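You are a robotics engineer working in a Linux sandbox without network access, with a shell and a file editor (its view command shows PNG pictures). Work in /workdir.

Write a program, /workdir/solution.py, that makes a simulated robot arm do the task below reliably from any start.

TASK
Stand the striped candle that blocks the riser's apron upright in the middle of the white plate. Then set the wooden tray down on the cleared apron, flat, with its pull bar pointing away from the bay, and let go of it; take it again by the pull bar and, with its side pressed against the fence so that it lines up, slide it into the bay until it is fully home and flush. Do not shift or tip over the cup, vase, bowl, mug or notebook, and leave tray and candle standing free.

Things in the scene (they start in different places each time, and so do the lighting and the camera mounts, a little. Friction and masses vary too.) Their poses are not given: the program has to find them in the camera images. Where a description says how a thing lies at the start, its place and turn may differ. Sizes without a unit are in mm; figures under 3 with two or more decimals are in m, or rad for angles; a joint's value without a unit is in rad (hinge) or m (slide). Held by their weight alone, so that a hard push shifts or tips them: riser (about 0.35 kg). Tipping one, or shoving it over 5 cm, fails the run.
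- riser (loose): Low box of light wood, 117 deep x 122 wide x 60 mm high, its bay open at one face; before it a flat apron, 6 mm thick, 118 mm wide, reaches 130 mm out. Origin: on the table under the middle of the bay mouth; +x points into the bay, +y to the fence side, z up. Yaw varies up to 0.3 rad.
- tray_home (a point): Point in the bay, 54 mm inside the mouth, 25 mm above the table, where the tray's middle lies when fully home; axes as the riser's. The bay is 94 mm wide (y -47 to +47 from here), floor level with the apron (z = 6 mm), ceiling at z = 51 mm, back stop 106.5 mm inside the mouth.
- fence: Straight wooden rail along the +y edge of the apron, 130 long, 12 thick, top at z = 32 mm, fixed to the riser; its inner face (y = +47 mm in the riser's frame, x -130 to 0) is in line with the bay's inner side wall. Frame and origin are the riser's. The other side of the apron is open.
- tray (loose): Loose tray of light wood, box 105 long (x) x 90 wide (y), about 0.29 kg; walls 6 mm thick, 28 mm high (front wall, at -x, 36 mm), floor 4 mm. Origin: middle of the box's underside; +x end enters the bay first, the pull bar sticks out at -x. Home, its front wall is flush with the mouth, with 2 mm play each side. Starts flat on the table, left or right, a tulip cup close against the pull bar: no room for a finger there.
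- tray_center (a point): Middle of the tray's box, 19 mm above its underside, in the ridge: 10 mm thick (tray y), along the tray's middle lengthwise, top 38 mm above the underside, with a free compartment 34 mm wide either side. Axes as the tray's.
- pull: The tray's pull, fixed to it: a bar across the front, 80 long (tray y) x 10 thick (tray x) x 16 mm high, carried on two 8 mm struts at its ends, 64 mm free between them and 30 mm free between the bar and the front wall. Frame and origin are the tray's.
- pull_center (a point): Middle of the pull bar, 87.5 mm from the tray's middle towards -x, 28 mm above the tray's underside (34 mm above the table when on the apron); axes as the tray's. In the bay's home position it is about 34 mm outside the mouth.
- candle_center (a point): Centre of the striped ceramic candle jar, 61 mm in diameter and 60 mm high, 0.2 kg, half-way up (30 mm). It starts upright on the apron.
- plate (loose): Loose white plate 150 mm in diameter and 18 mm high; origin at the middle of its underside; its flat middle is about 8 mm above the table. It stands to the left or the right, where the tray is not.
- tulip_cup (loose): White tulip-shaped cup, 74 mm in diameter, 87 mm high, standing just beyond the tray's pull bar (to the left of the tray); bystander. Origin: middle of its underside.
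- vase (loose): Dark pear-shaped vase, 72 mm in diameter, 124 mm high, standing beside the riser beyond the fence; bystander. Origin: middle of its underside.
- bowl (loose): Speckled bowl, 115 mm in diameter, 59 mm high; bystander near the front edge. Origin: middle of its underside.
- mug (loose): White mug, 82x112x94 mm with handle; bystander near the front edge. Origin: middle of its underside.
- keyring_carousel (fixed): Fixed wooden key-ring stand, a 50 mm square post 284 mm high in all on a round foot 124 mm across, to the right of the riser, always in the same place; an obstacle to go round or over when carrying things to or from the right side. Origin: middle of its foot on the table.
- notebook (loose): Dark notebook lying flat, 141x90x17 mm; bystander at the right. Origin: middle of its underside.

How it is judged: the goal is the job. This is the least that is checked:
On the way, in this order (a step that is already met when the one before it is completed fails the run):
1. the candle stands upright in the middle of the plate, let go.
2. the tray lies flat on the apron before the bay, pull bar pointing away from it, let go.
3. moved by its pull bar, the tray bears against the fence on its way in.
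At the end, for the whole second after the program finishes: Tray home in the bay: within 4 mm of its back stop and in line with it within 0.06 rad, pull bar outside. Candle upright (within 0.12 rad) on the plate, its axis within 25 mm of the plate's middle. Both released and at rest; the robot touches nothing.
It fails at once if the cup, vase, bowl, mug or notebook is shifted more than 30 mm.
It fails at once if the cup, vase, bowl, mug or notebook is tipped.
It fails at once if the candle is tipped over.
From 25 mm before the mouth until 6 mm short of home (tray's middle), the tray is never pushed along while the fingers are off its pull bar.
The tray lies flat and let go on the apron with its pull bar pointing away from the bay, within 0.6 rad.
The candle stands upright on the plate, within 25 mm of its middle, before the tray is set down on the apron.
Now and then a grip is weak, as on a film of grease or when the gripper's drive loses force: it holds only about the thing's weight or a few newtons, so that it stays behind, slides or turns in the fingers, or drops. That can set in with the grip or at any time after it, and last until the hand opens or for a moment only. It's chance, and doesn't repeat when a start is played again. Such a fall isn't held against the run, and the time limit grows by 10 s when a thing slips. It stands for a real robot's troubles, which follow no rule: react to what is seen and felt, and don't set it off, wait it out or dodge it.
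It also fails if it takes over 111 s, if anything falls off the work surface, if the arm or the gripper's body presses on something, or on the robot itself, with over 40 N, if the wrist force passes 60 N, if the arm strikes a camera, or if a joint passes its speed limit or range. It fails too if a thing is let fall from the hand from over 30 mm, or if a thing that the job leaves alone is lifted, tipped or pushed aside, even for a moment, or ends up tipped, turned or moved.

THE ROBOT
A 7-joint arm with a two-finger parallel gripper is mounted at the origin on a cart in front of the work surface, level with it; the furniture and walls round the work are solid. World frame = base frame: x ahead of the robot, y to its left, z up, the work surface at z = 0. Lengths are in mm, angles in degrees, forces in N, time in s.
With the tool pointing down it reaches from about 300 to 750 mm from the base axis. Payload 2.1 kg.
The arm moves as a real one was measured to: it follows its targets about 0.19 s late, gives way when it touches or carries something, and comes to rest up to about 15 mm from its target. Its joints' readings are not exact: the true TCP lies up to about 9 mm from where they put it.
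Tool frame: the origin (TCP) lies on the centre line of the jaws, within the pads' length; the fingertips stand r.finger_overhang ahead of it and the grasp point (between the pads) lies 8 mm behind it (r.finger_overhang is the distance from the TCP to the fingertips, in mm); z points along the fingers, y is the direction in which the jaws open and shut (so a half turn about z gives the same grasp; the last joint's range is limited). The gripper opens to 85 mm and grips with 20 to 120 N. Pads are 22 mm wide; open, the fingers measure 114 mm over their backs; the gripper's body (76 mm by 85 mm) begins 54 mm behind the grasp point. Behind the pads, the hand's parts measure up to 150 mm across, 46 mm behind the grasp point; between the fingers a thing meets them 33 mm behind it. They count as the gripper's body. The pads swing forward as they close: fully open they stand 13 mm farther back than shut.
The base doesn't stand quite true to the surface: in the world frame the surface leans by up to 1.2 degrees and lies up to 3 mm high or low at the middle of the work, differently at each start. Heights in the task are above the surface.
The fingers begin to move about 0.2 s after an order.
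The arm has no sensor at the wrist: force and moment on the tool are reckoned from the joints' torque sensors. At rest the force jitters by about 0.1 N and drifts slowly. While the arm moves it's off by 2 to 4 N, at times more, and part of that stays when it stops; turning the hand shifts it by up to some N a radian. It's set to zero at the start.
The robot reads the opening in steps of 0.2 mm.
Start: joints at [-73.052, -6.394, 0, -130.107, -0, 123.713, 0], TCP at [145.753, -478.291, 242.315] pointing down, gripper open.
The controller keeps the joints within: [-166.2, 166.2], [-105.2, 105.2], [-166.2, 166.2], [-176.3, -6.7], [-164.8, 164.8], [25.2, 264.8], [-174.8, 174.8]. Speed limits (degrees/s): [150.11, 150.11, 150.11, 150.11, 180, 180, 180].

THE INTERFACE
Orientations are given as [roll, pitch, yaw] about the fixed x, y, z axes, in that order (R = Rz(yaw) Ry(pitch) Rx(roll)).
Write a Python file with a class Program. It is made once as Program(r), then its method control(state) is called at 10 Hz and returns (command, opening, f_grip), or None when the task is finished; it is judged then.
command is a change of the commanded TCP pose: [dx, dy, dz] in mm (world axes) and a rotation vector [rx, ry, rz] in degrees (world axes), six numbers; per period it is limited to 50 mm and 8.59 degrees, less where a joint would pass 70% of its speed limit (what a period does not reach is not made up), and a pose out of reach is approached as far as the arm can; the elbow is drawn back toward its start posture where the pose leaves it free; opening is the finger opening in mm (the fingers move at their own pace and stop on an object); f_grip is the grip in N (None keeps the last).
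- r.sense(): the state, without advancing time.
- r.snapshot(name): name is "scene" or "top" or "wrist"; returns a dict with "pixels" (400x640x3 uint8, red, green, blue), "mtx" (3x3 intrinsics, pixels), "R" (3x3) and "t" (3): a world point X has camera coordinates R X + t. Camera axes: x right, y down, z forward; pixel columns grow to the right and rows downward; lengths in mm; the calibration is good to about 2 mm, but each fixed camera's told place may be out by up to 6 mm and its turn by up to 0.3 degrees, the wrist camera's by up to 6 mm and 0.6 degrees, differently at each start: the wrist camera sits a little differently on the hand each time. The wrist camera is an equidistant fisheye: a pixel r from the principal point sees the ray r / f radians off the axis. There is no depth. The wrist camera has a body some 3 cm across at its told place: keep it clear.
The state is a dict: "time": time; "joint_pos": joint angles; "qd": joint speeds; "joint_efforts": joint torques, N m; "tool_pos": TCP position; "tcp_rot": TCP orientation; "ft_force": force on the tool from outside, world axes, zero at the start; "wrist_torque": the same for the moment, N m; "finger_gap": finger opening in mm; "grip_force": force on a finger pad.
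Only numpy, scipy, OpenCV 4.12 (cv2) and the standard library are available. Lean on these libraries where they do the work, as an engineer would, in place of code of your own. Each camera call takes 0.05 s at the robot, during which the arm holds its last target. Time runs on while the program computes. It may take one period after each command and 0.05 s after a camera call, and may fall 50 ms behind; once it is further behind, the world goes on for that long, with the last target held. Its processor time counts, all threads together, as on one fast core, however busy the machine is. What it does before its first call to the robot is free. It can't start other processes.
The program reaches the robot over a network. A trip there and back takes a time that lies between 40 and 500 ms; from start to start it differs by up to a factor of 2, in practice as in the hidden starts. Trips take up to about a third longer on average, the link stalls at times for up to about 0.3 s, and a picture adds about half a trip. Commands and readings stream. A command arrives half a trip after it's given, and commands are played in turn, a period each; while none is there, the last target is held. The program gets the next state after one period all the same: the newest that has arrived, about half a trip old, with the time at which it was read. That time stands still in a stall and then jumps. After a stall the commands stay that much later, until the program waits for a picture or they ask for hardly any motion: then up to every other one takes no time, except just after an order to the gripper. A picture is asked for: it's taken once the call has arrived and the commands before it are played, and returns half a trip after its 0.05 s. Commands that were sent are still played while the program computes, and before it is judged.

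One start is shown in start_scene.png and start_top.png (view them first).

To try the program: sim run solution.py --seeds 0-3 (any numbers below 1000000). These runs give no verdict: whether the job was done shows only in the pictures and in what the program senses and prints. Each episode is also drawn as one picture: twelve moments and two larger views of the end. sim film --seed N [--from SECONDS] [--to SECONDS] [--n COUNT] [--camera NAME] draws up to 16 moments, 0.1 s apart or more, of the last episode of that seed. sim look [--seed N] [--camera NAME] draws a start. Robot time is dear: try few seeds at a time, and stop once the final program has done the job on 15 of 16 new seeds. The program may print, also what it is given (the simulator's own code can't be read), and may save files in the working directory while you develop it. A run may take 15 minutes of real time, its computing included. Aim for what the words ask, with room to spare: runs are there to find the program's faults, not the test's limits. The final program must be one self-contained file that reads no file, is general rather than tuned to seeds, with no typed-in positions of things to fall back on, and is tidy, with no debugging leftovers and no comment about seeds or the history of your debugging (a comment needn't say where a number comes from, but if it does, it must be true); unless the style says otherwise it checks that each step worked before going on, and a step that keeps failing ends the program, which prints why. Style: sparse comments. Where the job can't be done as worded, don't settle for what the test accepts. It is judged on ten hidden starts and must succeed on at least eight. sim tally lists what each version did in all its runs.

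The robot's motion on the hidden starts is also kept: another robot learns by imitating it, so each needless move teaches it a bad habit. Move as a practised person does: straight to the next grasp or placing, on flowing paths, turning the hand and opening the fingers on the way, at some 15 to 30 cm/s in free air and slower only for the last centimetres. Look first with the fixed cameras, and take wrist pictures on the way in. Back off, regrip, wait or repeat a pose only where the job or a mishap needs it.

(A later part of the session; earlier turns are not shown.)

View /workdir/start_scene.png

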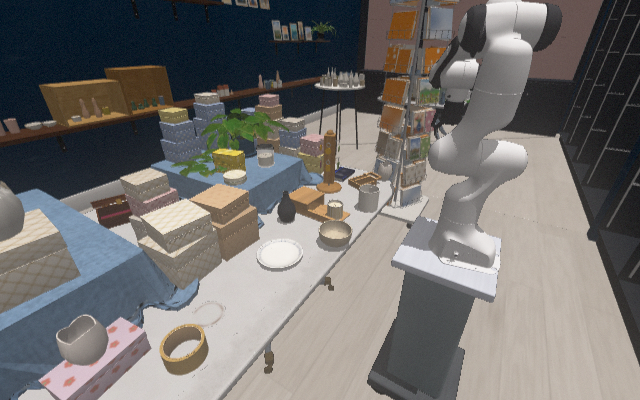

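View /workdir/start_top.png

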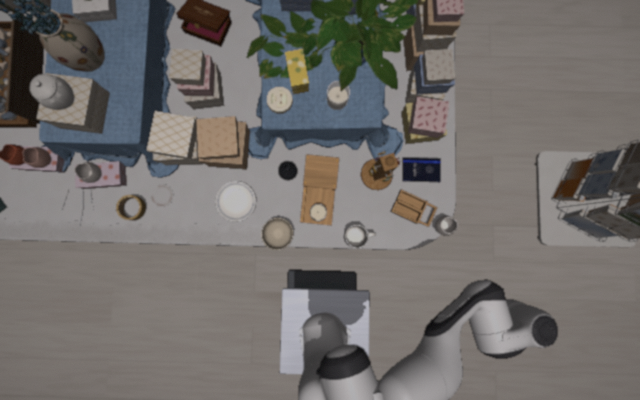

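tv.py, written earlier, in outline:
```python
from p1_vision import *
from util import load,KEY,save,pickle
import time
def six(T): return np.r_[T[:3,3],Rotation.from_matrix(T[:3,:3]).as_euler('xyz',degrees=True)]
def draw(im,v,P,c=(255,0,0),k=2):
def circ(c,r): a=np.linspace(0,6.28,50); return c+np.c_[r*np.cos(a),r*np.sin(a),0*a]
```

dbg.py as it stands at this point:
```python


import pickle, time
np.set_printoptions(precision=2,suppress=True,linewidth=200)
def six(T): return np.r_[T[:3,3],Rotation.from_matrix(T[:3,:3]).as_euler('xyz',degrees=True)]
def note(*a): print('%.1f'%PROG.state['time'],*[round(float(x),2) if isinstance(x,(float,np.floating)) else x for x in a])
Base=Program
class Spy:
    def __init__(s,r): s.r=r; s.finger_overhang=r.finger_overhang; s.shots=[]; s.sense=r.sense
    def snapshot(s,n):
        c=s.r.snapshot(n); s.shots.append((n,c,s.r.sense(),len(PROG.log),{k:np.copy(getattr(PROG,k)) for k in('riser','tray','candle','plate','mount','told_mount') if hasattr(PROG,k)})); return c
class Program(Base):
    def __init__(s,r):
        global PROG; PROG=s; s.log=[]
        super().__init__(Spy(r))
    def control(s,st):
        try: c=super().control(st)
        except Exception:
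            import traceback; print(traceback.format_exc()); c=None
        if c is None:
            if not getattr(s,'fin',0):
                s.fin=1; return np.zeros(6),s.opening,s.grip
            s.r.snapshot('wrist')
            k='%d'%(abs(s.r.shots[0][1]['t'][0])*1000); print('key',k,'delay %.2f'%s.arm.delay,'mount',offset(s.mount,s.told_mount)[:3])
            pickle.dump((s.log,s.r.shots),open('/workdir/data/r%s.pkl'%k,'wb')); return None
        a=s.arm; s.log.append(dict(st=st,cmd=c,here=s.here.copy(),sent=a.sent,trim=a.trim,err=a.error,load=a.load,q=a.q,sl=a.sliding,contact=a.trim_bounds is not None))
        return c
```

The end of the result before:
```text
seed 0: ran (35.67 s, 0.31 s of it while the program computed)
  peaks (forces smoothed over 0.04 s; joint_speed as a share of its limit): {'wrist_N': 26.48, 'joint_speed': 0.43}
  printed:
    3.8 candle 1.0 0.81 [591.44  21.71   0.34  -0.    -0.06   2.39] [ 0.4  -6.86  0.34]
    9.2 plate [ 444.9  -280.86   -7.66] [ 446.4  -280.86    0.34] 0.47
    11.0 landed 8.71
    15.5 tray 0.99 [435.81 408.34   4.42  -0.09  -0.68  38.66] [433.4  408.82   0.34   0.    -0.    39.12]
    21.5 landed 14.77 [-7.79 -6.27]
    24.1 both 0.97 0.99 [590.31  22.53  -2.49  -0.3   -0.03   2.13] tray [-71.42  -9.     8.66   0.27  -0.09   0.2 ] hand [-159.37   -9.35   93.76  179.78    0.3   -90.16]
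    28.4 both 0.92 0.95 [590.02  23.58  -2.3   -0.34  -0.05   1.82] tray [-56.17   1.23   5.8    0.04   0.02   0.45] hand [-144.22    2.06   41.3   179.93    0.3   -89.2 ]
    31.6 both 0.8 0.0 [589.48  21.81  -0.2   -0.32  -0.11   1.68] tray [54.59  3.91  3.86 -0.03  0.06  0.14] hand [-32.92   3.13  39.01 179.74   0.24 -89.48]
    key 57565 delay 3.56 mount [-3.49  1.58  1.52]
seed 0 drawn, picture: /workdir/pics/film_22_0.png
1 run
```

View /workdir/pics/film_22_0.png

```bash
cd /workdir; cat > show.py <<'E'
from tv import *
import sys
def key(s):
    import re
    return dict(re.findall(r'seed (\d+): (?:(?!\nseed ).)*?key (\d+)',open('/workdir/runs.log').read(),re.S))[str(s)]
def run(s): return pickle.load(open('/workdir/data/r%s.pkl'%key(s),'rb'))
if __name__=='__main__':
  log,shots=run(sys.argv[1])
  if len(sys.argv)>2:
    np.set_printoptions(precision=1)
    for l in log:
        st=l['st']
        if float(sys.argv[2])<=st['time']<=float(sys.argv[3]): print(' '.join(('%.2f %s act %s err %s trim %s F %s g %.0f %.0f %s'%(st['time'],l['here'][:3],st['tool_pos'],l['err'][[0,1,2,5]]*[1,1,1,57],l['trim'][:3],st['ft_force'],st['finger_gap'],st['grip_force'],'C'*l['contact'])).split()))
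  else:
    ims=[s[1]['pixels'] for s in shots[2:]]
    while len(ims)%3: ims.append(ims[0]*0)
    save('o0.png',np.vstack([np.hstack(ims[i:i+3]) for i in range(0,len(ims),3)]))
E
python3 show.py 0; python3 show.py 0 3 6.5;echo; python3 show.py 0 9.5 11.8; echo; python3 show.py 0 18 32
```

View /workdir/o0.png

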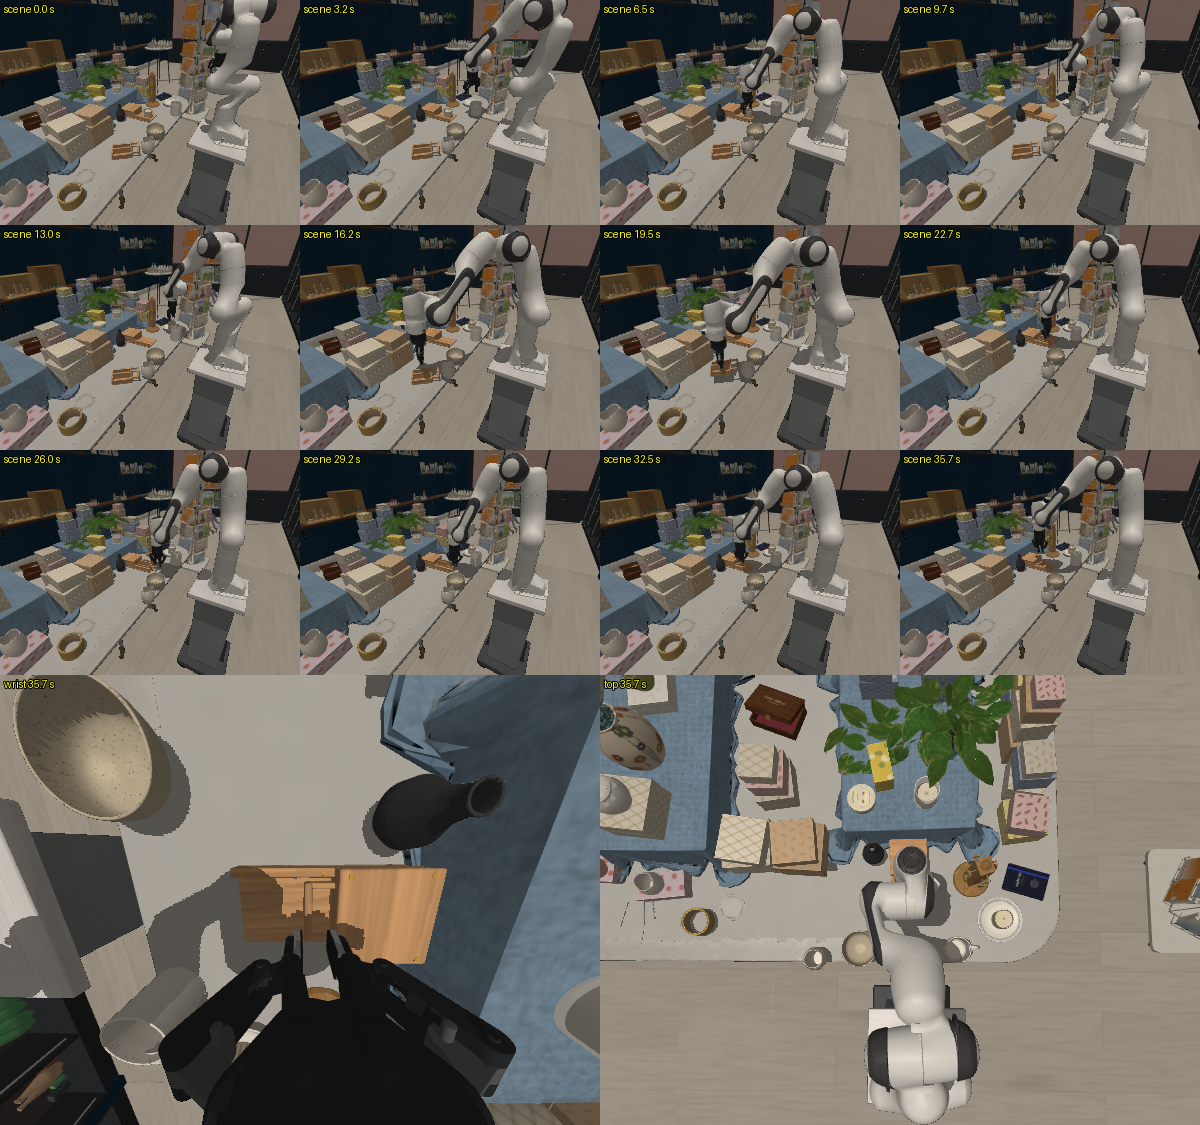

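```text
3.08 [447.1 -53. 142.4] act [ 364.8 -165.5 167.6] err [12.1 13.6 -2. 2. ] trim [-0.6 0.3 -0.9] F [-4.1 -0.8 -0.8] g 85 0
3.18 [462.4 -31.4 139.2] act [ 382.6 -141.4 161.2] err [ 9.7 11. -1.6 1.7] trim [-0.5 0.2 -0.9] F [-4.6 -1.9 -0.4] g 85 0
3.25 [476.4 -11.7 137.1] act [ 393.4 -126.7 157.6] err [14.1 17.9 -3.6 2.7] trim [-0.5 0.2 -0.8] F [-4.4 -1.4 -0. ] g 85 0
3.39 [487.8 4.3 135.9] act [415.9 -96.1 150.6] err [ 7.1 9.1 -1.6 1. ] trim [-0.5 0.2 -0.8] F [-5.7 -1.4 -0.6] g 85 0
3.45 [495.9 15.8 135.3] act [425. -83.3 147.9] err [13.4 18.2 -3.3 2.3] trim [-0.5 0.2 -0.9] F [-5.4 -1.3 0.8] g 85 0
3.58 [500.8 22.7 135.1] act [444.7 -56. 142.8] err [ 9.2 12.6 -1.8 1.3] trim [-0.5 0.2 -0.9] F [-5.5 -1.5 -1. ] g 85 0
3.67 [502.8 25.6 135. ] act [460.3 -34.2 139.5] err [ 8.3 11.5 -1.3 1.1] trim [-0.5 0.2 -0.9] F [-5.9 -1.3 -0.5] g 85 0
3.77 [503.2 26.1 135. ] act [475.5 -12.9 137.2] err [ 6. 8.3 -0.6 0.7] trim [-0.5 0.2 -0.9] F [-5.1 -2.9 -0.4] g 85 0
3.83 [503.2 26.1 134.4] act [482.7 -2.9 136.3] err [ 8.7 12.4 -0.7 1.5] trim [-0.5 0.2 -0.9] F [-5. -1.6 -0.8] g 85 0
4.52 [503.2 25.8 131.3] act [507.6 24.8 132.8] err [-9.5 -5.9 2.4 -1.1] trim [-1.2 0.7 -0.5] F [-5.4 -2.1 -0.7] g 85 0
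4.57 [503.1 24.5 124. ] act [507.6 24.7 132.8] err [-5.9 -0.7 2.2 -0.4] trim [-2. 1.1 -0.1] F [-5.3 -2.1 -0.7] g 85 0
4.72 [503. 21.7 112.5] act [507.6 25.2 132.8] err [-4.6 0.6 2.2 -0.1] trim [-2.7 1. 0.3] F [-5.6 -1.9 -0.4] g 85 0
4.82 [502.8 18.5 98.3] act [507.6 25.2 132.8] err [-4.3 1. 2. 0. ] trim [-3.3 1. 0.3] F [-5.7 -1.9 -0.6] g 85 0
4.88 [502.7 16.7 83.4] act [507.3 24.7 132.5] err [-4.1 1.3 0.5 0.1] trim [-3.8 1.2 0.1] F [-5.3 -2.1 -0.3] g 85 0
5.00 [502.6 16.3 70.2] act [505.5 24.7 129.9] err [-2.4 0.6 -1.8 0.1] trim [-3.8 1.3 0.1] F [-5.7 -2.2 -0.3] g 85 0
5.11 [502.6 16.3 60.7] act [502.7 24.9 124. ] err [ 0.4 -1.6 -5.1 -0. ] trim [-3.6 1.2 0.1] F [-5.9 -2.2 0. ] g 85 0
5.22 [502.6 16.3 54.2] act [500. 23.6 114.4] err [ 2.9 -3.3 -8.2 -0.2] trim [-3.3 1.1 0.1] F [-4.9 -1.8 1.5] g 85 0
5.29 [502.6 16.3 49.5] act [498.9 21.5 106.5] err [ 3.8 -3.8 -14.8 -0.2] trim [-2.9 0.9 0.1] F [-4.9 -1.5 0.6] g 85 0
5.41 [502.6 16.3 46.9] act [497.3 17.3 88.9] err [ 5.4 -0.8 -11.3 -0.2] trim [-2.3 0.9 0.1] F [-5.3 -2.5 0.6] g 85 0
5.50 [502.6 16.3 46.3] act [496.5 15.7 73.8] err [ 6.2 0.6 -7.8 -0.2] trim [-1.5 1. 0.1] F [-5.3 -2.4 -0.9] g 85 0
5.61 [502.6 16.3 46.3] act [495.9 16. 58.5] err [ 6.7 0.3 -0.7 -0.1] trim [-0.4 1. 0.1] F [-5.8 -1.8 -0.5] g 85 0
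5.67 [502.6 16.3 46.3] act [495.7 16.5 52.4] err [ 6.9 -0.3 -0.2 -0.1] trim [0.7 1. 0.1] F [-4.3 -2.6 -0.4] g 85 0
5.83 [502.6 16.3 46.3] act [497.7 17.3 44. ] err [ 4.9 -1. 4.3 -0.1] trim [1.1 0.8 0.5] F [-5.8 -1.6 -0.6] g 85 0
5.92 [502.6 16.3 46.3] act [499.3 17.1 42.7] err [ 3.4 -0.8 3.9 -0.1] trim [1.3 0.7 1.3] F [-5.2 -2.7 -0.5] g 85 0
6.00 [502.6 16.3 46.3] act [500.6 16.7 42.8] err [ 2.1 -0.5 3.4 -0. ] trim [1.3 0.7 1.9] F [-5.3 -1.7 -0.7] g 85 0
6.12 [502.6 16.3 46.3] act [503.1 16. 44.2] err [-0.5 0.3 2. 0.2] trim [1.1 0.8 1.8] F [-5.7 -1.6 -1.6] g 85 0
6.22 [502.6 16.3 46.3] act [504.9 15.6 45.2] err [-2.2 0.7 1.1 0.3] trim [1.1 0.8 1.8] F [-4.9 -2.6 -1. ] g 85 0 C
6.31 [502.6 16.3 46.3] act [506.3 15.3 45.9] err [-3.7 1. 0.3 0.4] trim [1.1 0.8 1.8] F [-5.5 -1.7 -1.2] g 85 0 C
6.41 [502.6 16.3 46.3] act [507.4 15.4 46.7] err [-4.7 0.8 -0.4 0.4] trim [1.1 0.8 1.8] F [-5.1 -2.1 -0.9] g 85 0 C

9.91 [ 446.3 -280.9 95.7] act [ 445.6 -280.6 88.6] err [ 0.8 -0.3 20.5 -0.6] trim [-1.7 2.3 -3. ] F [-5.7 -3.5 -2.4] g 59 55
10.03 [ 446.1 -280.9 87.4] act [ 445.6 -280.6 88.6] err [ 0.8 -0.3 14.1 -0.6] trim [-1.8 2.1 -2.6] F [-5.8 -3.6 -2.5] g 59 55
10.12 [ 445.6 -280.9 75. ] act [ 445.6 -280.6 88.6] err [ 0.8 -0.3 11.8 -0.6] trim [-1.8 1.9 0.1] F [-5.7 -3.3 -2.4] g 59 55
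10.23 [ 445.2 -280.9 62.4] act [ 445.7 -280.5 88.6] err [ 0.7 -0.4 11.1 -0.4] trim [-1.6 2.1 1.8] F [-5.8 -3.8 -2.7] g 59 55
10.33 [ 445. -280.9 53.4] act [ 446.4 -279.9 88.6] err [-0.1 -1. 9.1 -0.1] trim [-1.6 2. 0.7] F [-5.2 -3.3 -2.2] g 59 55
10.40 [ 444.9 -280.9 48.3] act [ 446.5 -279.5 87.8] err [-0.2 -1.3 4.3 -0.1] trim [-1.7 1.8 0.7] F [-5.2 -2.4 -1.7] g 59 55 C
10.52 [ 444.9 -280.9 44.7] act [ 444.9 -278.9 82.6] err [ 1. -1.9 -0.8 0.1] trim [-1.6 1.6 0.7] F [-5.6 -1.7 -2.2] g 59 55 C
10.62 [ 444.9 -280.9 41.3] act [ 443.3 -278.9 74.9] err [ 2.1 -2. -5.6 0.3] trim [-1.3 1.4 0.7] F [-5.3 -2.2 -1.4] g 59 55 C
10.72 [ 444.9 -280.9 37.9] act [ 442. -278.7 63.4] err [ 3.1 -2.2 -5. 0.4] trim [-0.8 1.2 0.7] F [-5.5 -1.9 -1.2] g 59 55 C
10.82 [ 444.9 -280.9 34.5] act [ 441.2 -278.5 52. ] err [ 3.8 -2.4 -0.9 0.4] trim [-0.1 0.8 0.7] F [-5.5 -2.4 -2.1] g 59 55 C
10.93 [ 444.9 -280.9 31.1] act [ 442.9 -279. 49.1] err [ 2. -1.9 -2.3 0.3] trim [-0.1 0.6 0.7] F [-5.3 -1.7 -2.9] g 59 55 C
11.02 [ 444.9 -280.9 48.1] act [ 443.8 -279.3 48.6] err [ 1.1 -1.6 -5.4 0.3] trim [-0.2 0.5 0.7] F [-7.4 -0.5 5.7] g 59 56 C
11.12 [ 444.9 -280.9 48.1] act [ 444.5 -279.7 48.6] err [ 0.4 -1.1 -8.8 0.4] trim [-0.3 0.4 0.7] F [-7.4 -1.3 3.8] g 59 56 C
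11.21 [ 444.9 -280.9 48.1] act [ 445.1 -280.2 48.5] err [ -0.2 -0.7 -12.1 0.4] trim [-0.3 0.4 0.7] F [-7.9 -0.9 5.9] g 59 56 C
11.32 [ 444.9 -280.9 48.1] act [ 446. -280.7 48.5] err [ -1.1 -0.1 -15.5 0.4] trim [-0.4 0.5 0.7] F [-9. -1. 8.] g 59 56 C
11.43 [ 444.9 -280.9 48.1] act [ 446.6 -281.1 48.6] err [ -1.7 0.3 -10. 0.4] trim [-0.5 0.5 0.7] F [-7.9 -0.9 3.6] g 59 56 C
11.52 [ 444.9 -280.9 48.1] act [ 447.1 -281.5 49.7] err [-2.2 0.7 -1.6 0.3] trim [-1. 0.6 0.7] F [-6. -1.7 -3.2] g 60 30 C
11.55 [ 444.9 -280.9 48.1] act [ 447.2 -281.6 50.2] err [-2.3 0.8 -2.1 0.2] trim [-1.4 0.7 0.7] F [-6. -1.5 -0.9] g 64 0 C
11.67 [ 444.9 -280.9 48.8] act [ 446.6 -281.5 50.6] err [-1.7 0.6 -2.5 -0. ] trim [-1.5 0.7 -0. ] F [-5.6 -1.7 -1. ] g 80 0

18.04 [426.2 400.7 28.3] act [430.6 401.8 28.3] err [-4.4 -1.1 -0. 0.2] trim [0.5 1.4 1.3] F [-4.7 -4.8 -0. ] g 30 0 C
18.11 [426.2 400.7 28.3] act [430.6 402.4 29.2] err [-4.4 -1.7 -1. 0.2] trim [0.5 1.4 1.3] F [-5.4 -5. -0.4] g 30 0 C
18.20 [426.2 400.7 28.3] act [430.6 403.2 30.4] err [-4.4 -2.5 -2.1 0.2] trim [0.5 1.4 1.3] F [-5.8 -5.3 -1.2] g 30 0 C
18.32 [426.2 400.7 28.3] act [430.5 403.6 30.8] err [-4.3 -2.9 -2.5 0.1] trim [0.5 1.4 1.3] F [-5.7 -5.9 -1.2] g 30 0 C
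18.38 [426.2 400.7 28.3] act [430.4 403.6 30.7] err [-4.2 -2.9 -2.4 0.1] trim [0.5 1.4 1.3] F [-5.8 -5.8 -1.1] g 24 0 C
18.52 [426.2 400.7 29. ] act [430.3 403.5 31.2] err [-4.1 -2.8 -2.9 0.1] trim [-0.6 0.6 0.5] F [-5.2 -5.6 -2.4] g 9 70
18.61 [426.2 400.7 32.7] act [429.9 402.9 30.8] err [-3.7 -2.2 -2.5 0.1] trim [-1.3 0.3 0.1] F [-5.5 -5.4 -1.2] g 9 70
18.73 [426.2 400.7 41.4] act [429.9 402.8 30.8] err [-3.7 -2.1 -2.5 0.1] trim [-1.8 0.1 -0.2] F [-6.1 -5.2 -0.3] g 9 70
18.82 [426.2 400.7 56. ] act [430. 402.8 30.8] err [-3.8 -2.1 -2.6 0.1] trim [-2.1 -0.1 -0.4] F [-6.1 -5.2 -0.3] g 9 70
18.93 [426.2 400.7 76.4] act [430. 402.8 30.9] err [-3.8 -2.1 -2.3 0.1] trim [-2.7 -0.4 -0.6] F [-5.9 -5.9 0.1] g 9 70
19.03 [426.4 399.7 101.4] act [430.1 403. 31.3] err [-3.9 -2.3 -0.6 0.1] trim [-3.3 -0.8 -0.4] F [-5.1 -5.4 -4. ] g 9 70
19.12 [428.1 391.9 123.8] act [429.9 403. 32.2] err [-3.7 -2.3 4.3 0.1] trim [-3.7 -1. -0.4] F [-5.1 -5. -4.4] g 9 70
19.19 [432.5 372.2 135.4] act [429.2 403. 34.5] err [-3. -2.3 13.4 0.1] trim [-3.8 -1.1 -0.4] F [-6.4 -4.5 -5.6] g 9 70
19.30 [438.2 346. 137.9] act [428.5 403.9 44.2] err [-2.3 -3.2 20.9 0.1] trim [-3.9 -1.3 -0.4] F [-6.8 -4.9 -6.3] g 9 70
19.43 [444.2 319. 138. ] act [429.1 404.7 66.5] err [-2.9 -4.5 21. 0.1] trim [-4. -1.5 -0.4] F [-5.2 -4.7 -5.6] g 9 70
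19.54 [450.1 292. 138. ] act [429.8 403.9 97.3] err [-2.6 -7.6 14. -0.1] trim [-4.2 -1.6 -0.4] F [-5. -3.6 -4.7] g 9 70
19.64 [456.1 265.1 138. ] act [431.4 398.8 126.6] err [ -1.3 -15.7 2.4 -0.6] trim [-4.4 -1.8 -0.7] F [-6.4 -2.1 -2.5] g 9 70
19.73 [462. 238.1 138. ] act [434.2 386.6 145.8] err [ 0.8 -26. -9.3 -1.4] trim [-4.6 -1.8 -1.3] F [-6.1 -1.5 -0.8] g 9 70
19.78 [468. 211.1 138. ] act [437.2 372.7 153.6] err [ 3.7 -38.6 -15.6 -2.5] trim [-4.8 -1.8 -2. ] F [-5.7 -2.1 -0.9] g 9 70
19.93 [473.9 184.1 138. ] act [444.9 321.9 152.8] err [ 1.9 -14.9 -14.8 -1. ] trim [-4.8 -1.8 -2.6] F [-6.5 -3.5 -3.2] g 9 70
20.02 [479.8 157.1 138. ] act [450.4 290.7 146.1] err [ 2.4 -10.6 -8.1 -1.1] trim [-4.8 -1.8 -2.9] F [-4.4 -4.3 -3.6] g 9 70
20.12 [485.8 130.1 138. ] act [455.9 260.1 139.9] err [ 2.8 -7. -1.9 -1. ] trim [-4.7 -1.8 -2.9] F [-5.7 -3.9 -3.5] g 9 70
20.23 [491.7 103.2 138. ] act [461.5 230.6 136.5] err [ 3.2 -4.5 1.5 -0.8] trim [-4.7 -1.8 -2.8] F [-6. -3.8 -4.6] g 9 70
20.33 [497.7 76.2 138. ] act [466.7 204.7 135.7] err [ 3.9 -5.6 2.3 -0.9] trim [-4.6 -1.8 -2.7] F [-5.4 -2.9 -3.8] g 9 70
20.43 [503.6 49.3 137.1] act [472.2 178.7 135.8] err [ 4.3 -6.6 2.2 -0.9] trim [-4.5 -1.8 -2.6] F [-5.1 -2.9 -4. ] g 9 70
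20.54 [508.6 26.8 129.4] act [478.4 149.8 136.2] err [ 4.1 -4.7 1.8 -0.7] trim [-4.3 -1.8 -2.5] F [-5.4 -1.9 -4.1] g 9 70
20.64 [511.1 15.1 110. ] act [484.2 122.6 136.6] err [ 4.3 -4.5 1.4 -0.7] trim [-4.2 -1.8 -2.5] F [-4.7 -2.8 -4.5] g 9 70
20.73 [511.7 12.5 86. ] act [489.4 97.7 136.8] err [ 4.9 -6.5 1.2 -0.9] trim [-4.1 -1.7 -2.4] F [-6.2 -2. -2.2] g 9 70
20.81 [511.7 12.4 65.9] act [493.1 77.3 136.9] err [ 7.2 -13.1 0.7 -1.6] trim [-3.9 -1.7 -2.4] F [-6.7 -2.7 -3. ] g 9 70
20.94 [511.7 12.4 51.7] act [499.3 42. 136.8] err [ 6.6 -2.7 -3.1 -0.5] trim [-3.6 -1.6 -2.5] F [-4.9 -1.9 -3. ] g 9 70
20.99 [511.7 12.4 42.9] act [501.6 29.6 135.5] err [ 8.1 -8. -14.8 -1. ] trim [-3.3 -1.6 -2.5] F [-5.2 -3.2 -1.9] g 9 70
21.08 [511.7 12.4 38. ] act [505.6 10.4 128.2] err [ 5.8 3.5 -28.9 -0.1] trim [-3.1 -1.2 -2.5] F [-4.5 -4. -0.9] g 9 70 C
21.19 [511.7 12.4 34.5] act [507.7 -1.8 107.7] err [ 4. 14.2 -30.7 0.7] trim [-2.8 -0.2 -2.5] F [-4.3 -3.8 -0.9] g 9 70 C
21.33 [511.7 12.4 31. ] act [506. -0.2 69. ] err [ 5.7 12.6 -9.4 0.6] trim [-2.3 0.4 -2.5] F [-5. -3.1 -3.3] g 9 70 C
21.43 [511.7 12.4 27.6] act [503.9 6.1 45. ] err [7.8 6.3 2.8 0.2] trim [-1.3 0.4 -2.5] F [-5.6 -0.5 -5.8] g 9 70 C
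21.51 [511.7 12.4 44. ] act [503.1 9.6 32.9] err [ 8.6 2.8 7.9 -0. ] trim [-1.3 0.4 -2.5] F [-19.7 -4.1 52.1] g 9 81 C
21.60 [511.7 12.4 44. ] act [507.5 11. 33.2] err [ 4.2 1.4 3.2 -0.1] trim [-1.3 0.4 -2.5] F [-4.6 -2.3 -3.9] g 8 72 C
21.73 [511.7 12.4 44. ] act [509.4 11.3 32.3] err [ 2.4 1. 0.7 -0.1] trim [-1.3 0.4 -2.5] F [-6.9 -2.6 3.4] g 8 73 C
21.82 [511.7 12.4 44. ] act [509.9 11.4 32.4] err [ 1.9 1. -2.9 -0.1] trim [-1.3 0.4 -2.5] F [-6.1 -2. 1.7] g 8 73 C
21.92 [511.7 12.4 44. ] act [510.4 11.5 32.3] err [ 1.3 0.9 2.6 -0. ] trim [-1.3 0.4 -2.5] F [-7.5 -2.5 5.4] g 8 73 C
22.03 [511.7 12.4 44. ] act [512.1 11.3 34.8] err [-0.3 1. 9.2 -0.1] trim [-1.3 0.4 -2.5] F [-5.9 -1.2 -4. ] g 8 72 C
22.12 [511.7 12.4 44.7] act [514.5 11.6 39. ] err [-2.7 0.8 5. -0.4] trim [-2. 0.5 -1.1] F [-5.1 -2.2 -0.8] g 21 0
22.15 [511.7 12.4 48.1] act [514.9 11.7 39.8] err [-3.2 0.7 4.2 -0.4] trim [-2.7 0.6 -0.3] F [-5.1 -2.1 -0.7] g 24 0
22.15 [511.7 12.4 56.2] act [514.9 11.7 39.8] err [-3.2 0.7 4.2 -0.4] trim [-2.7 0.6 -0.3] F [-5.1 -2.1 -0.7] g 24 0
22.40 [511.2 12.4 69.6] act [515.1 12.6 41.3] err [-3.4 -0.2 2.8 -0.4] trim [-3.2 0.6 -0.2] F [-5.6 -1.6 -1.1] g 25 0
22.52 [509.1 12.3 83.6] act [515. 13.3 41.2] err [-3.3 -0.9 3.1 -0.4] trim [-3.7 0.4 0.2] F [-5.2 -1.6 -0.9] g 25 0
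22.62 [504.5 12.1 90.8] act [514.9 13.4 41.6] err [-3.2 -1. 4.6 -0.4] trim [-4.3 0.2 0.2] F [-5. -2.1 -1.6] g 25 0
22.72 [498.7 11.8 92.1] act [513.7 13.4 43.5] err [-2. -1. 8.1 -0.3] trim [-4.3 0.2 0.1] F [-4.5 -2.5 -2.6] g 25 0
22.83 [492.8 11.6 92.2] act [513.1 13.4 50.1] err [-1.6 -1. 12. -0.5] trim [-4.2 0.1 0. ] F [-5.5 -1.2 -1.6] g 25 0
22.93 [486.8 11.3 92.2] act [513.2 13.3 60.6] err [-2.9 -1. 15.2 -1.6] trim [-4.2 0.1 0. ] F [-5.6 -1.7 -2.5] g 25 0
23.02 [480.9 11.1 92.2] act [513. 13.3 74.5] err [-5.9 -1.2 12.3 -3.7] trim [-4. -0. 0.2] F [-5.2 -2.8 -2. ] g 25 0
23.12 [475. 10.9 92.2] act [510.9 13.8 90.8] err [-9. -1.8 0.6 -5.3] trim [-4.1 -0.2 -0.1] F [-4.5 -1.5 0.2] g 25 0
23.23 [469.1 10.6 92.2] act [505.2 14.2 101.2] err [-9.2 -2.4 -9. -4.9] trim [-4.1 -0.6 -2.2] F [-3.8 -0.5 0.9] g 25 0
23.32 [463.2 10.4 92.2] act [497.3 14. 101.9] err [-7.1 -2.5 -9.7 -5.7] trim [-4.1 -0.9 -3.9] F [-3.2 -0.7 0.1] g 25 0
23.40 [457.2 10.1 92.2] act [489.3 13.5 99.2] err [-5.1 -2.3 -7. -6.7] trim [-4.1 -1.1 -4.5] F [-3.1 -0.4 -0.3] g 25 0
23.49 [451.5 9.9 92.2] act [481.9 13.1 95.4] err [-3.6 -2.2 -3.2 -7.2] trim [-4.1 -1.3 -4.2] F [-3.3 0.2 -0.1] g 25 0
23.58 [446.2 9.7 92.2] act [475.9 12.9 92.8] err [-3.6 -2.1 -0.6 -7.7] trim [-4.1 -1.5 -3.8] F [-2.2 -1.2 -0.5] g 25 0
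23.73 [442. 9.5 92.2] act [467.3 12.4 90.6] err [-0.8 -1.9 1.6 -4.2] trim [-4.1 -1.7 -3.5] F [-1.4 -0.3 -0.7] g 25 0
23.81 [439. 9.4 92.2] act [462.9 12.2 89.4] err [-2.4 -2. 2.8 -5.9] trim [-4.1 -2. -3.2] F [-0.8 0.7 -0.2] g 25 0
23.91 [437.2 9.3 92.2] act [456.9 12. 87.6] err [-2.2 -2. 4.5 -5.9] trim [-4.1 -2.2 -2.4] F [-1.2 1.4 -0.8] g 25 0
24.03 [436.4 9.2 92.2] act [449.5 11.3 86.5] err [-0.3 -1.5 5.7 -3.8] trim [-4.1 -2.3 -1.4] F [ 1. 0.8 -0.7] g 25 0
24.06 [436.3 9.2 92.2] act [448. 10.9 86.5] err [-3.7 -1.4 5.6 -7.7] trim [-4.1 -2.4 -0.5] F [-0.3 0. -1.8] g 25 0
24.06 [436.3 9.2 91.6] act [448. 10.9 86.5] err [ -7.4 -1.5 5.6 -12.1] trim [-4.1 -2.4 -0.5] F [-0.3 0. -1.8] g 25 0
24.87 [435.9 9.1 88.6] act [432. 7.6 92.7] err [ 6.2 1.8 -0.5 2.7] trim [-3.2 -2. -1.1] F [-0.2 1. -0.7] g 25 0
24.93 [434.7 8.6 81.4] act [432. 7.6 92.7] err [ 4.8 1.7 -0.6 1.1] trim [-2.4 -1.7 -1.3] F [-0.3 1.1 -0.8] g 25 0
25.07 [432.9 7.9 70.3] act [432. 7.7 92.7] err [ 4.4 1.6 -0.6 0.5] trim [-1.7 -1.5 -1.1] F [-0.2 0.8 -0.8] g 25 0
25.17 [432. 7.6 58.2] act [432. 7.7 92.7] err [ 4.3 1.6 -0.8 0.4] trim [-1.3 -1.4 -1.1] F [-0.1 0.9 -0.9] g 25 0
25.27 [431.8 7.5 48.8] act [431.6 7.4 92.3] err [ 4.5 1.8 -2.1 0.5] trim [-0.6 -1.1 -1.3] F [ 0.1 0.5 -0.2] g 25 0
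25.32 [431.8 7.5 42.3] act [431.5 7.2 91.5] err [ 3.9 1.6 -6.1 0.5] trim [-0. -0.9 -1.4] F [-0.1 1.1 0.4] g 25 0
25.41 [431.8 7.5 37.7] act [431.3 7.1 87.3] err [ 2.6 1.3 -10.8 0.4] trim [ 0.3 -0.7 -1.4] F [1.8 0.2 0.9] g 25 0
25.53 [431.8 7.5 35.1] act [430.4 6.4 75.5] err [ 2.2 1.4 -10.6 0.3] trim [ 0.5 -0.6 -1.4] F [ 0.3 -0.6 1.2] g 25 0
25.66 [431.8 7.5 34.5] act [428.4 5.6 58.6] err [ 3.5 1.9 -4.6 0.2] trim [ 0.9 -0.4 -1.4] F [0.7 0.2 0.3] g 25 0
25.75 [431.8 7.5 34.5] act [427.4 5.3 46.5] err [ 4.4 2.2 -0.6 0.1] trim [ 1.6 -0.1 -1.4] F [ 0.2 -0.1 0.4] g 25 0
25.78 [431.8 7.5 34.5] act [427.1 5.3 42.7] err [ 4.7 2.2 -2.4 0.1] trim [ 2.4 0.3 -1.4] F [ 0.2 -0. 0.4] g 25 0
25.78 [431.8 7.5 34.5] act [427.1 5.3 42.7] err [ 4.7 2.2 -6.1 0.1] trim [ 2.4 0.3 -1.4] F [ 0.2 -0. 0.4] g 25 0
26.06 [431.8 7.5 34.5] act [430.5 6.1 28.3] err [ 1.3 1.5 6.5 -0. ] trim [2.3 0.4 0.2] F [0.7 0.1 1. ] g 25 0
26.14 [431.8 7.5 34.5] act [431.4 6.2 28.3] err [ 0.4 1.3 6.2 -0. ] trim [2.1 0.6 1.5] F [ 0.6 -0.6 0.2] g 25 0
26.24 [431.8 7.5 34.5] act [432.6 6.4 28.8] err [-0.7 1.1 5.7 -0.1] trim [2.1 0.7 2.2] F [-0.2 -0.6 -0.2] g 25 0
26.35 [431.8 7.5 34.5] act [433.8 6.4 29.4] err [-2. 1.1 5.1 -0.2] trim [1.7 0.8 2.6] F [ 0. -0.7 -1.1] g 25 0
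26.44 [431.8 7.5 34.5] act [434.4 6.7 29.7] err [-2.6 0.8 4.8 -0.3] trim [1.2 0.8 3.2] F [-0.5 -1. -0.6] g 25 0
26.54 [431.8 7.5 34.5] act [434.5 7.1 29.7] err [-2.7 0.5 4.8 -0.3] trim [1.2 0.8 3.2] F [-0.6 -0.9 -0.9] g 25 0 C
26.62 [431.8 7.5 34.5] act [435. 7.4 30.5] err [-3.2 0.1 4. -0.3] trim [1.2 0.8 3.2] F [-0.6 -1.3 -1.9] g 25 0 C
26.77 [431.8 7.5 34.5] act [436.9 8.4 35.1] err [-5.1 -0.9 -0.7 -0.4] trim [1.2 0.8 3.2] F [ 0.9 -1. -0.7] g 25 0 C
26.87 [431.8 7.5 34.5] act [437. 8.9 37.4] err [-5.1 -1.4 -3. -0.4] trim [1.2 0.8 3.2] F [ 0.2 -1. -1. ] g 25 0 C
26.92 [431.8 7.5 34.5] act [436.7 9.1 38.2] err [-4.9 -1.6 -3.8 -0.3] trim [1.2 0.8 3.2] F [ 0.4 -0.9 -1.2] g 25 0 C
26.92 [431.8 7.5 34.5] act [436.7 9.1 38.2] err [-4.9 -1.6 -3.8 -0.3] trim [1.2 0.8 3.2] F [ 0.4 -0.9 -1.2] g 25 0 C
27.13 [431.8 7.5 34.5] act [434.7 9. 39. ] err [-2.9 -1.5 -4.5 -0.2] trim [1.2 0.8 3.2] F [ 1.2 -0.3 -1.4] g 19 0 C
27.19 [431.8 7.5 34.5] act [434.1 9. 38.7] err [-2.3 -1.4 -4.2 -0.2] trim [1.2 0.8 3.2] F [-1.3 0.2 2.5] g 11 2 C
27.32 [431.9 7.9 34.5] act [434.1 9. 38.8] err [-2.3 -1.4 -4.3 -0.2] trim [0.6 0.5 2. ] F [1.8 0.5 0.1] g 9 33 C
27.47 [432.4 9.4 34.5] act [434. 9. 38.8] err [-2.2 -1.5 -4.3 -0.2] trim [0.2 0.2 1.2] F [ 1.4 0.3 -0.3] g 9 33 C
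27.56 [433.1 11.8 34.5] act [434. 9. 38.8] err [-2.2 -1.5 -4.3 -0.2] trim [-0.1 0. 1.2] F [0.8 0.4 0.6] g 9 33 C
27.67 [433.8 14.4 34.5] act [434. 9. 38.8] err [-2.2 -1.5 -4.3 -0.2] trim [-0.3 -0.1 1.2] F [0.7 0.6 0.4] g 9 33 C
27.76 [434.8 16.9 34.4] act [434.1 9. 38.8] err [-2.2 -1.3 -4.3 -0.1] trim [-0.6 -0.2 1.2] F [0.5 0.5 0.3] g 9 33 C
27.87 [436.3 18.8 34.4] act [434. 9. 38.8] err [-1.9 -0.4 -4.3 -0.1] trim [-0.8 -0. 1.2] F [0. 0.4 1.7] g 9 33 C
27.89 [438.7 19.7 34.4] act [434. 9. 38.8] err [-1.4 1.4 -4.3 -0.1] trim [-0.9 0.1 1.2] F [-0. 0.5 2. ] g 9 33 C
27.99 [441.3 20. 34.4] act [434. 9.1 38.7] err [-0.6 3.8 -4.3 -0. ] trim [-1. 0.4 1.2] F [ 0.1 -0.2 2.7] g 9 33 C
28.17 [443.8 20.1 34.4] act [434.2 10.7 38.8] err [ 0.1 4.8 -4.3 0.1] trim [-1.1 0.8 1.2] F [ 0.4 -1.1 1.6] g 9 33 C
28.25 [445.3 20.1 34.4] act [434.5 13.1 38.8] err [ 0.9 4.7 -4.3 0.2] trim [-1.1 1.2 1.2] F [ 0.3 -1.6 1.3] g 9 33 C
28.34 [445.8 20.1 34.4] act [435.4 16.3 38.8] err [ 2. 2.9 -4.4 0.1] trim [-1.1 1.4 1.2] F [ 0.9 -1.5 2.1] g 9 33 C
28.42 [445.8 20.1 34.4] act [436.4 18.7 38.8] err [ 3.4 1.2 -4.4 0.1] trim [-0.8 1.3 1.2] F [ 0.1 -1.3 2.3] g 9 33 C
28.42 [445.8 20.1 34.4] act [436.4 18.7 38.8] err [ 6. 1.3 -4.4 0.1] trim [-0.8 1.3 1.2] F [ 0.1 -1.3 2.3] g 9 33 C
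28.42 [446.5 20.2 34.4] act [436.4 18.7 38.8] err [ 8.1 1.4 -4.4 0.1] trim [-0.8 1.3 1.2] F [ 0.1 -1.3 2.3] g 9 33 C
29.33 [449.5 20.3 34.4] act [445.8 21.3 38.9] err [-0.2 -1.2 -4.4 -0. ] trim [-0.9 1.1 1.2] F [-1.7 -0.6 2.7] g 9 33 C
29.41 [455.2 20.6 34.4] act [445.8 21.3 38.9] err [ 0. -1.2 -4.4 -0. ] trim [-0.9 0.9 1.2] F [-1.7 -0.6 2.7] g 9 33 C
29.54 [461.9 20.9 34.5] act [445.8 21.3 38.9] err [ 0. -1.2 -4.4 -0. ] trim [-0.9 0.8 1.2] F [-1.8 -0.5 2.6] g 9 33 C
29.59 [468.6 21.3 34.5] act [445.8 21.3 38.9] err [ 0.3 -1.1 -4.4 -0. ] trim [-0.9 0.7 1.2] F [-1.9 -0.5 2.6] g 9 33 C
29.74 [475.4 21.6 34.5] act [446.6 21.3 38.9] err [ 1.3 -1.1 -4.4 -0. ] trim [-0.9 0.6 1.2] F [-1.3 0.2 1.6] g 9 33 C
29.85 [482.1 21.9 34.5] act [450.1 21.4 38.9] err [ 1.9 -0.9 -4.4 -0. ] trim [-0.9 0.5 1.2] F [-1.5 0. 1. ] g 9 33 C
29.91 [488.8 22.2 34.5] act [453.5 21.5 38.9] err [ 4.6 -0.7 -4.4 -0. ] trim [-0.9 0.4 1.2] F [-2.1 0.4 0.5] g 9 33 C
30.04 [495.6 22.6 34.5] act [463.7 21.7 38.8] err [ 1.2 -0.6 -4.4 -0. ] trim [-0.9 0.4 1.2] F [-0.6 -1.1 1.4] g 9 33 C
30.13 [502.3 22.9 34.5] act [470.8 21.8 38.8] err [ 0.8 -0.4 -4.3 -0. ] trim [-0.9 0.4 1.2] F [-0.9 0.9 2.3] g 9 33 C
30.15 [509. 23.2 34.6] act [472.1 21.8 38.8] err [ 6.3 -0. -4.3 -0. ] trim [-0.9 0.4 1.2] F [-0.7 0.5 1.9] g 9 33 C
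30.35 [515.8 23.5 34.6] act [486.1 22. 38.8] err [-1. 0. -4.3 -0. ] trim [-0.9 0.4 1.2] F [-0.1 -0.2 0.4] g 9 33 C
30.40 [522.5 23.9 34.6] act [489.5 22.1 38.8] err [ 2.3 0.3 -4.3 -0.1] trim [-0.9 0.4 1.2] F [-0.6 -0.3 1. ] g 9 33 C
30.50 [529.2 24.2 34.6] act [496. 22.4 38.8] err [ 2.5 0.3 -4.2 -0.1] trim [-0.9 0.4 1.2] F [-0.6 -0.5 2.1] g 9 33 C
30.65 [536. 24.5 34.6] act [503.7 22.6 38.8] err [ 1.6 0.4 -4.2 -0.1] trim [-0.9 0.4 1.2] F [-1.7 -0.6 1.2] g 9 33 C
30.73 [542.5 24.8 34.6] act [508.2 22.7 38.8] err [ 3.9 0.6 -4.2 -0.1] trim [-0.9 0.5 1.2] F [-1.8 -0.1 1.7] g 9 33 C
30.84 [547.9 25.1 34.6] act [514.8 22.9 38.8] err [ 4. 0.8 -4.2 -0.1] trim [-0.9 0.5 1.2] F [-0.6 -0.5 1.7] g 9 33 C
30.93 [551.1 25.3 34.6] act [520.2 23. 38.8] err [ 5.3 1. -4.2 -0.1] trim [-0.9 0.6 1.2] F [-1.7 -0.8 1.5] g 9 33 C
31.05 [553.1 25.4 34.6] act [528.6 23.2 38.8] err [ 3.6 1.1 -4.2 -0.2] trim [-0.9 0.7 1.2] F [-1.1 -1.2 0.5] g 9 33 C
31.13 [555. 25.4 34.6] act [534.3 23.3 38.8] err [ 4.6 1.3 -4.2 -0.2] trim [-0.9 0.8 1.2] F [-0.1 -0.6 1.5] g 9 33 C
31.23 [556.7 25.5 34.7] act [540.9 23.5 38.8] err [ 4. 1.4 -4.1 -0.2] trim [-0.9 1. 1.2] F [-0.7 -1. 0. ] g 9 33 C
31.31 [557.7 25.6 34.7] act [545.5 23.6 38.7] err [ 3.8 1.5 -4.1 -0.2] trim [-0.8 1.2 1.2] F [-0.2 -0.5 0.5] g 9 33 C
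31.40 [557.9 25.6 34.7] act [550. 23.7 38.7] err [ 2. 1.6 -4.1 -0.2] trim [-0.6 1.4 1.2] F [-0.5 -0.5 1.3] g 9 33 C
31.54 [557.9 25.6 34.7] act [553.5 23.8 38.7] err [ 0.5 1.6 -4.1 -0.1] trim [-0.7 1.6 1.2] F [-1.5 -0.7 1.7] g 9 33 C
31.62 [557.9 25.6 34.7] act [554.4 23.9 38.7] err [ 1.3 1.6 -4.1 -0.1] trim [-0.6 1.8 1.2] F [-2. -0.9 1.6] g 9 33 C
```

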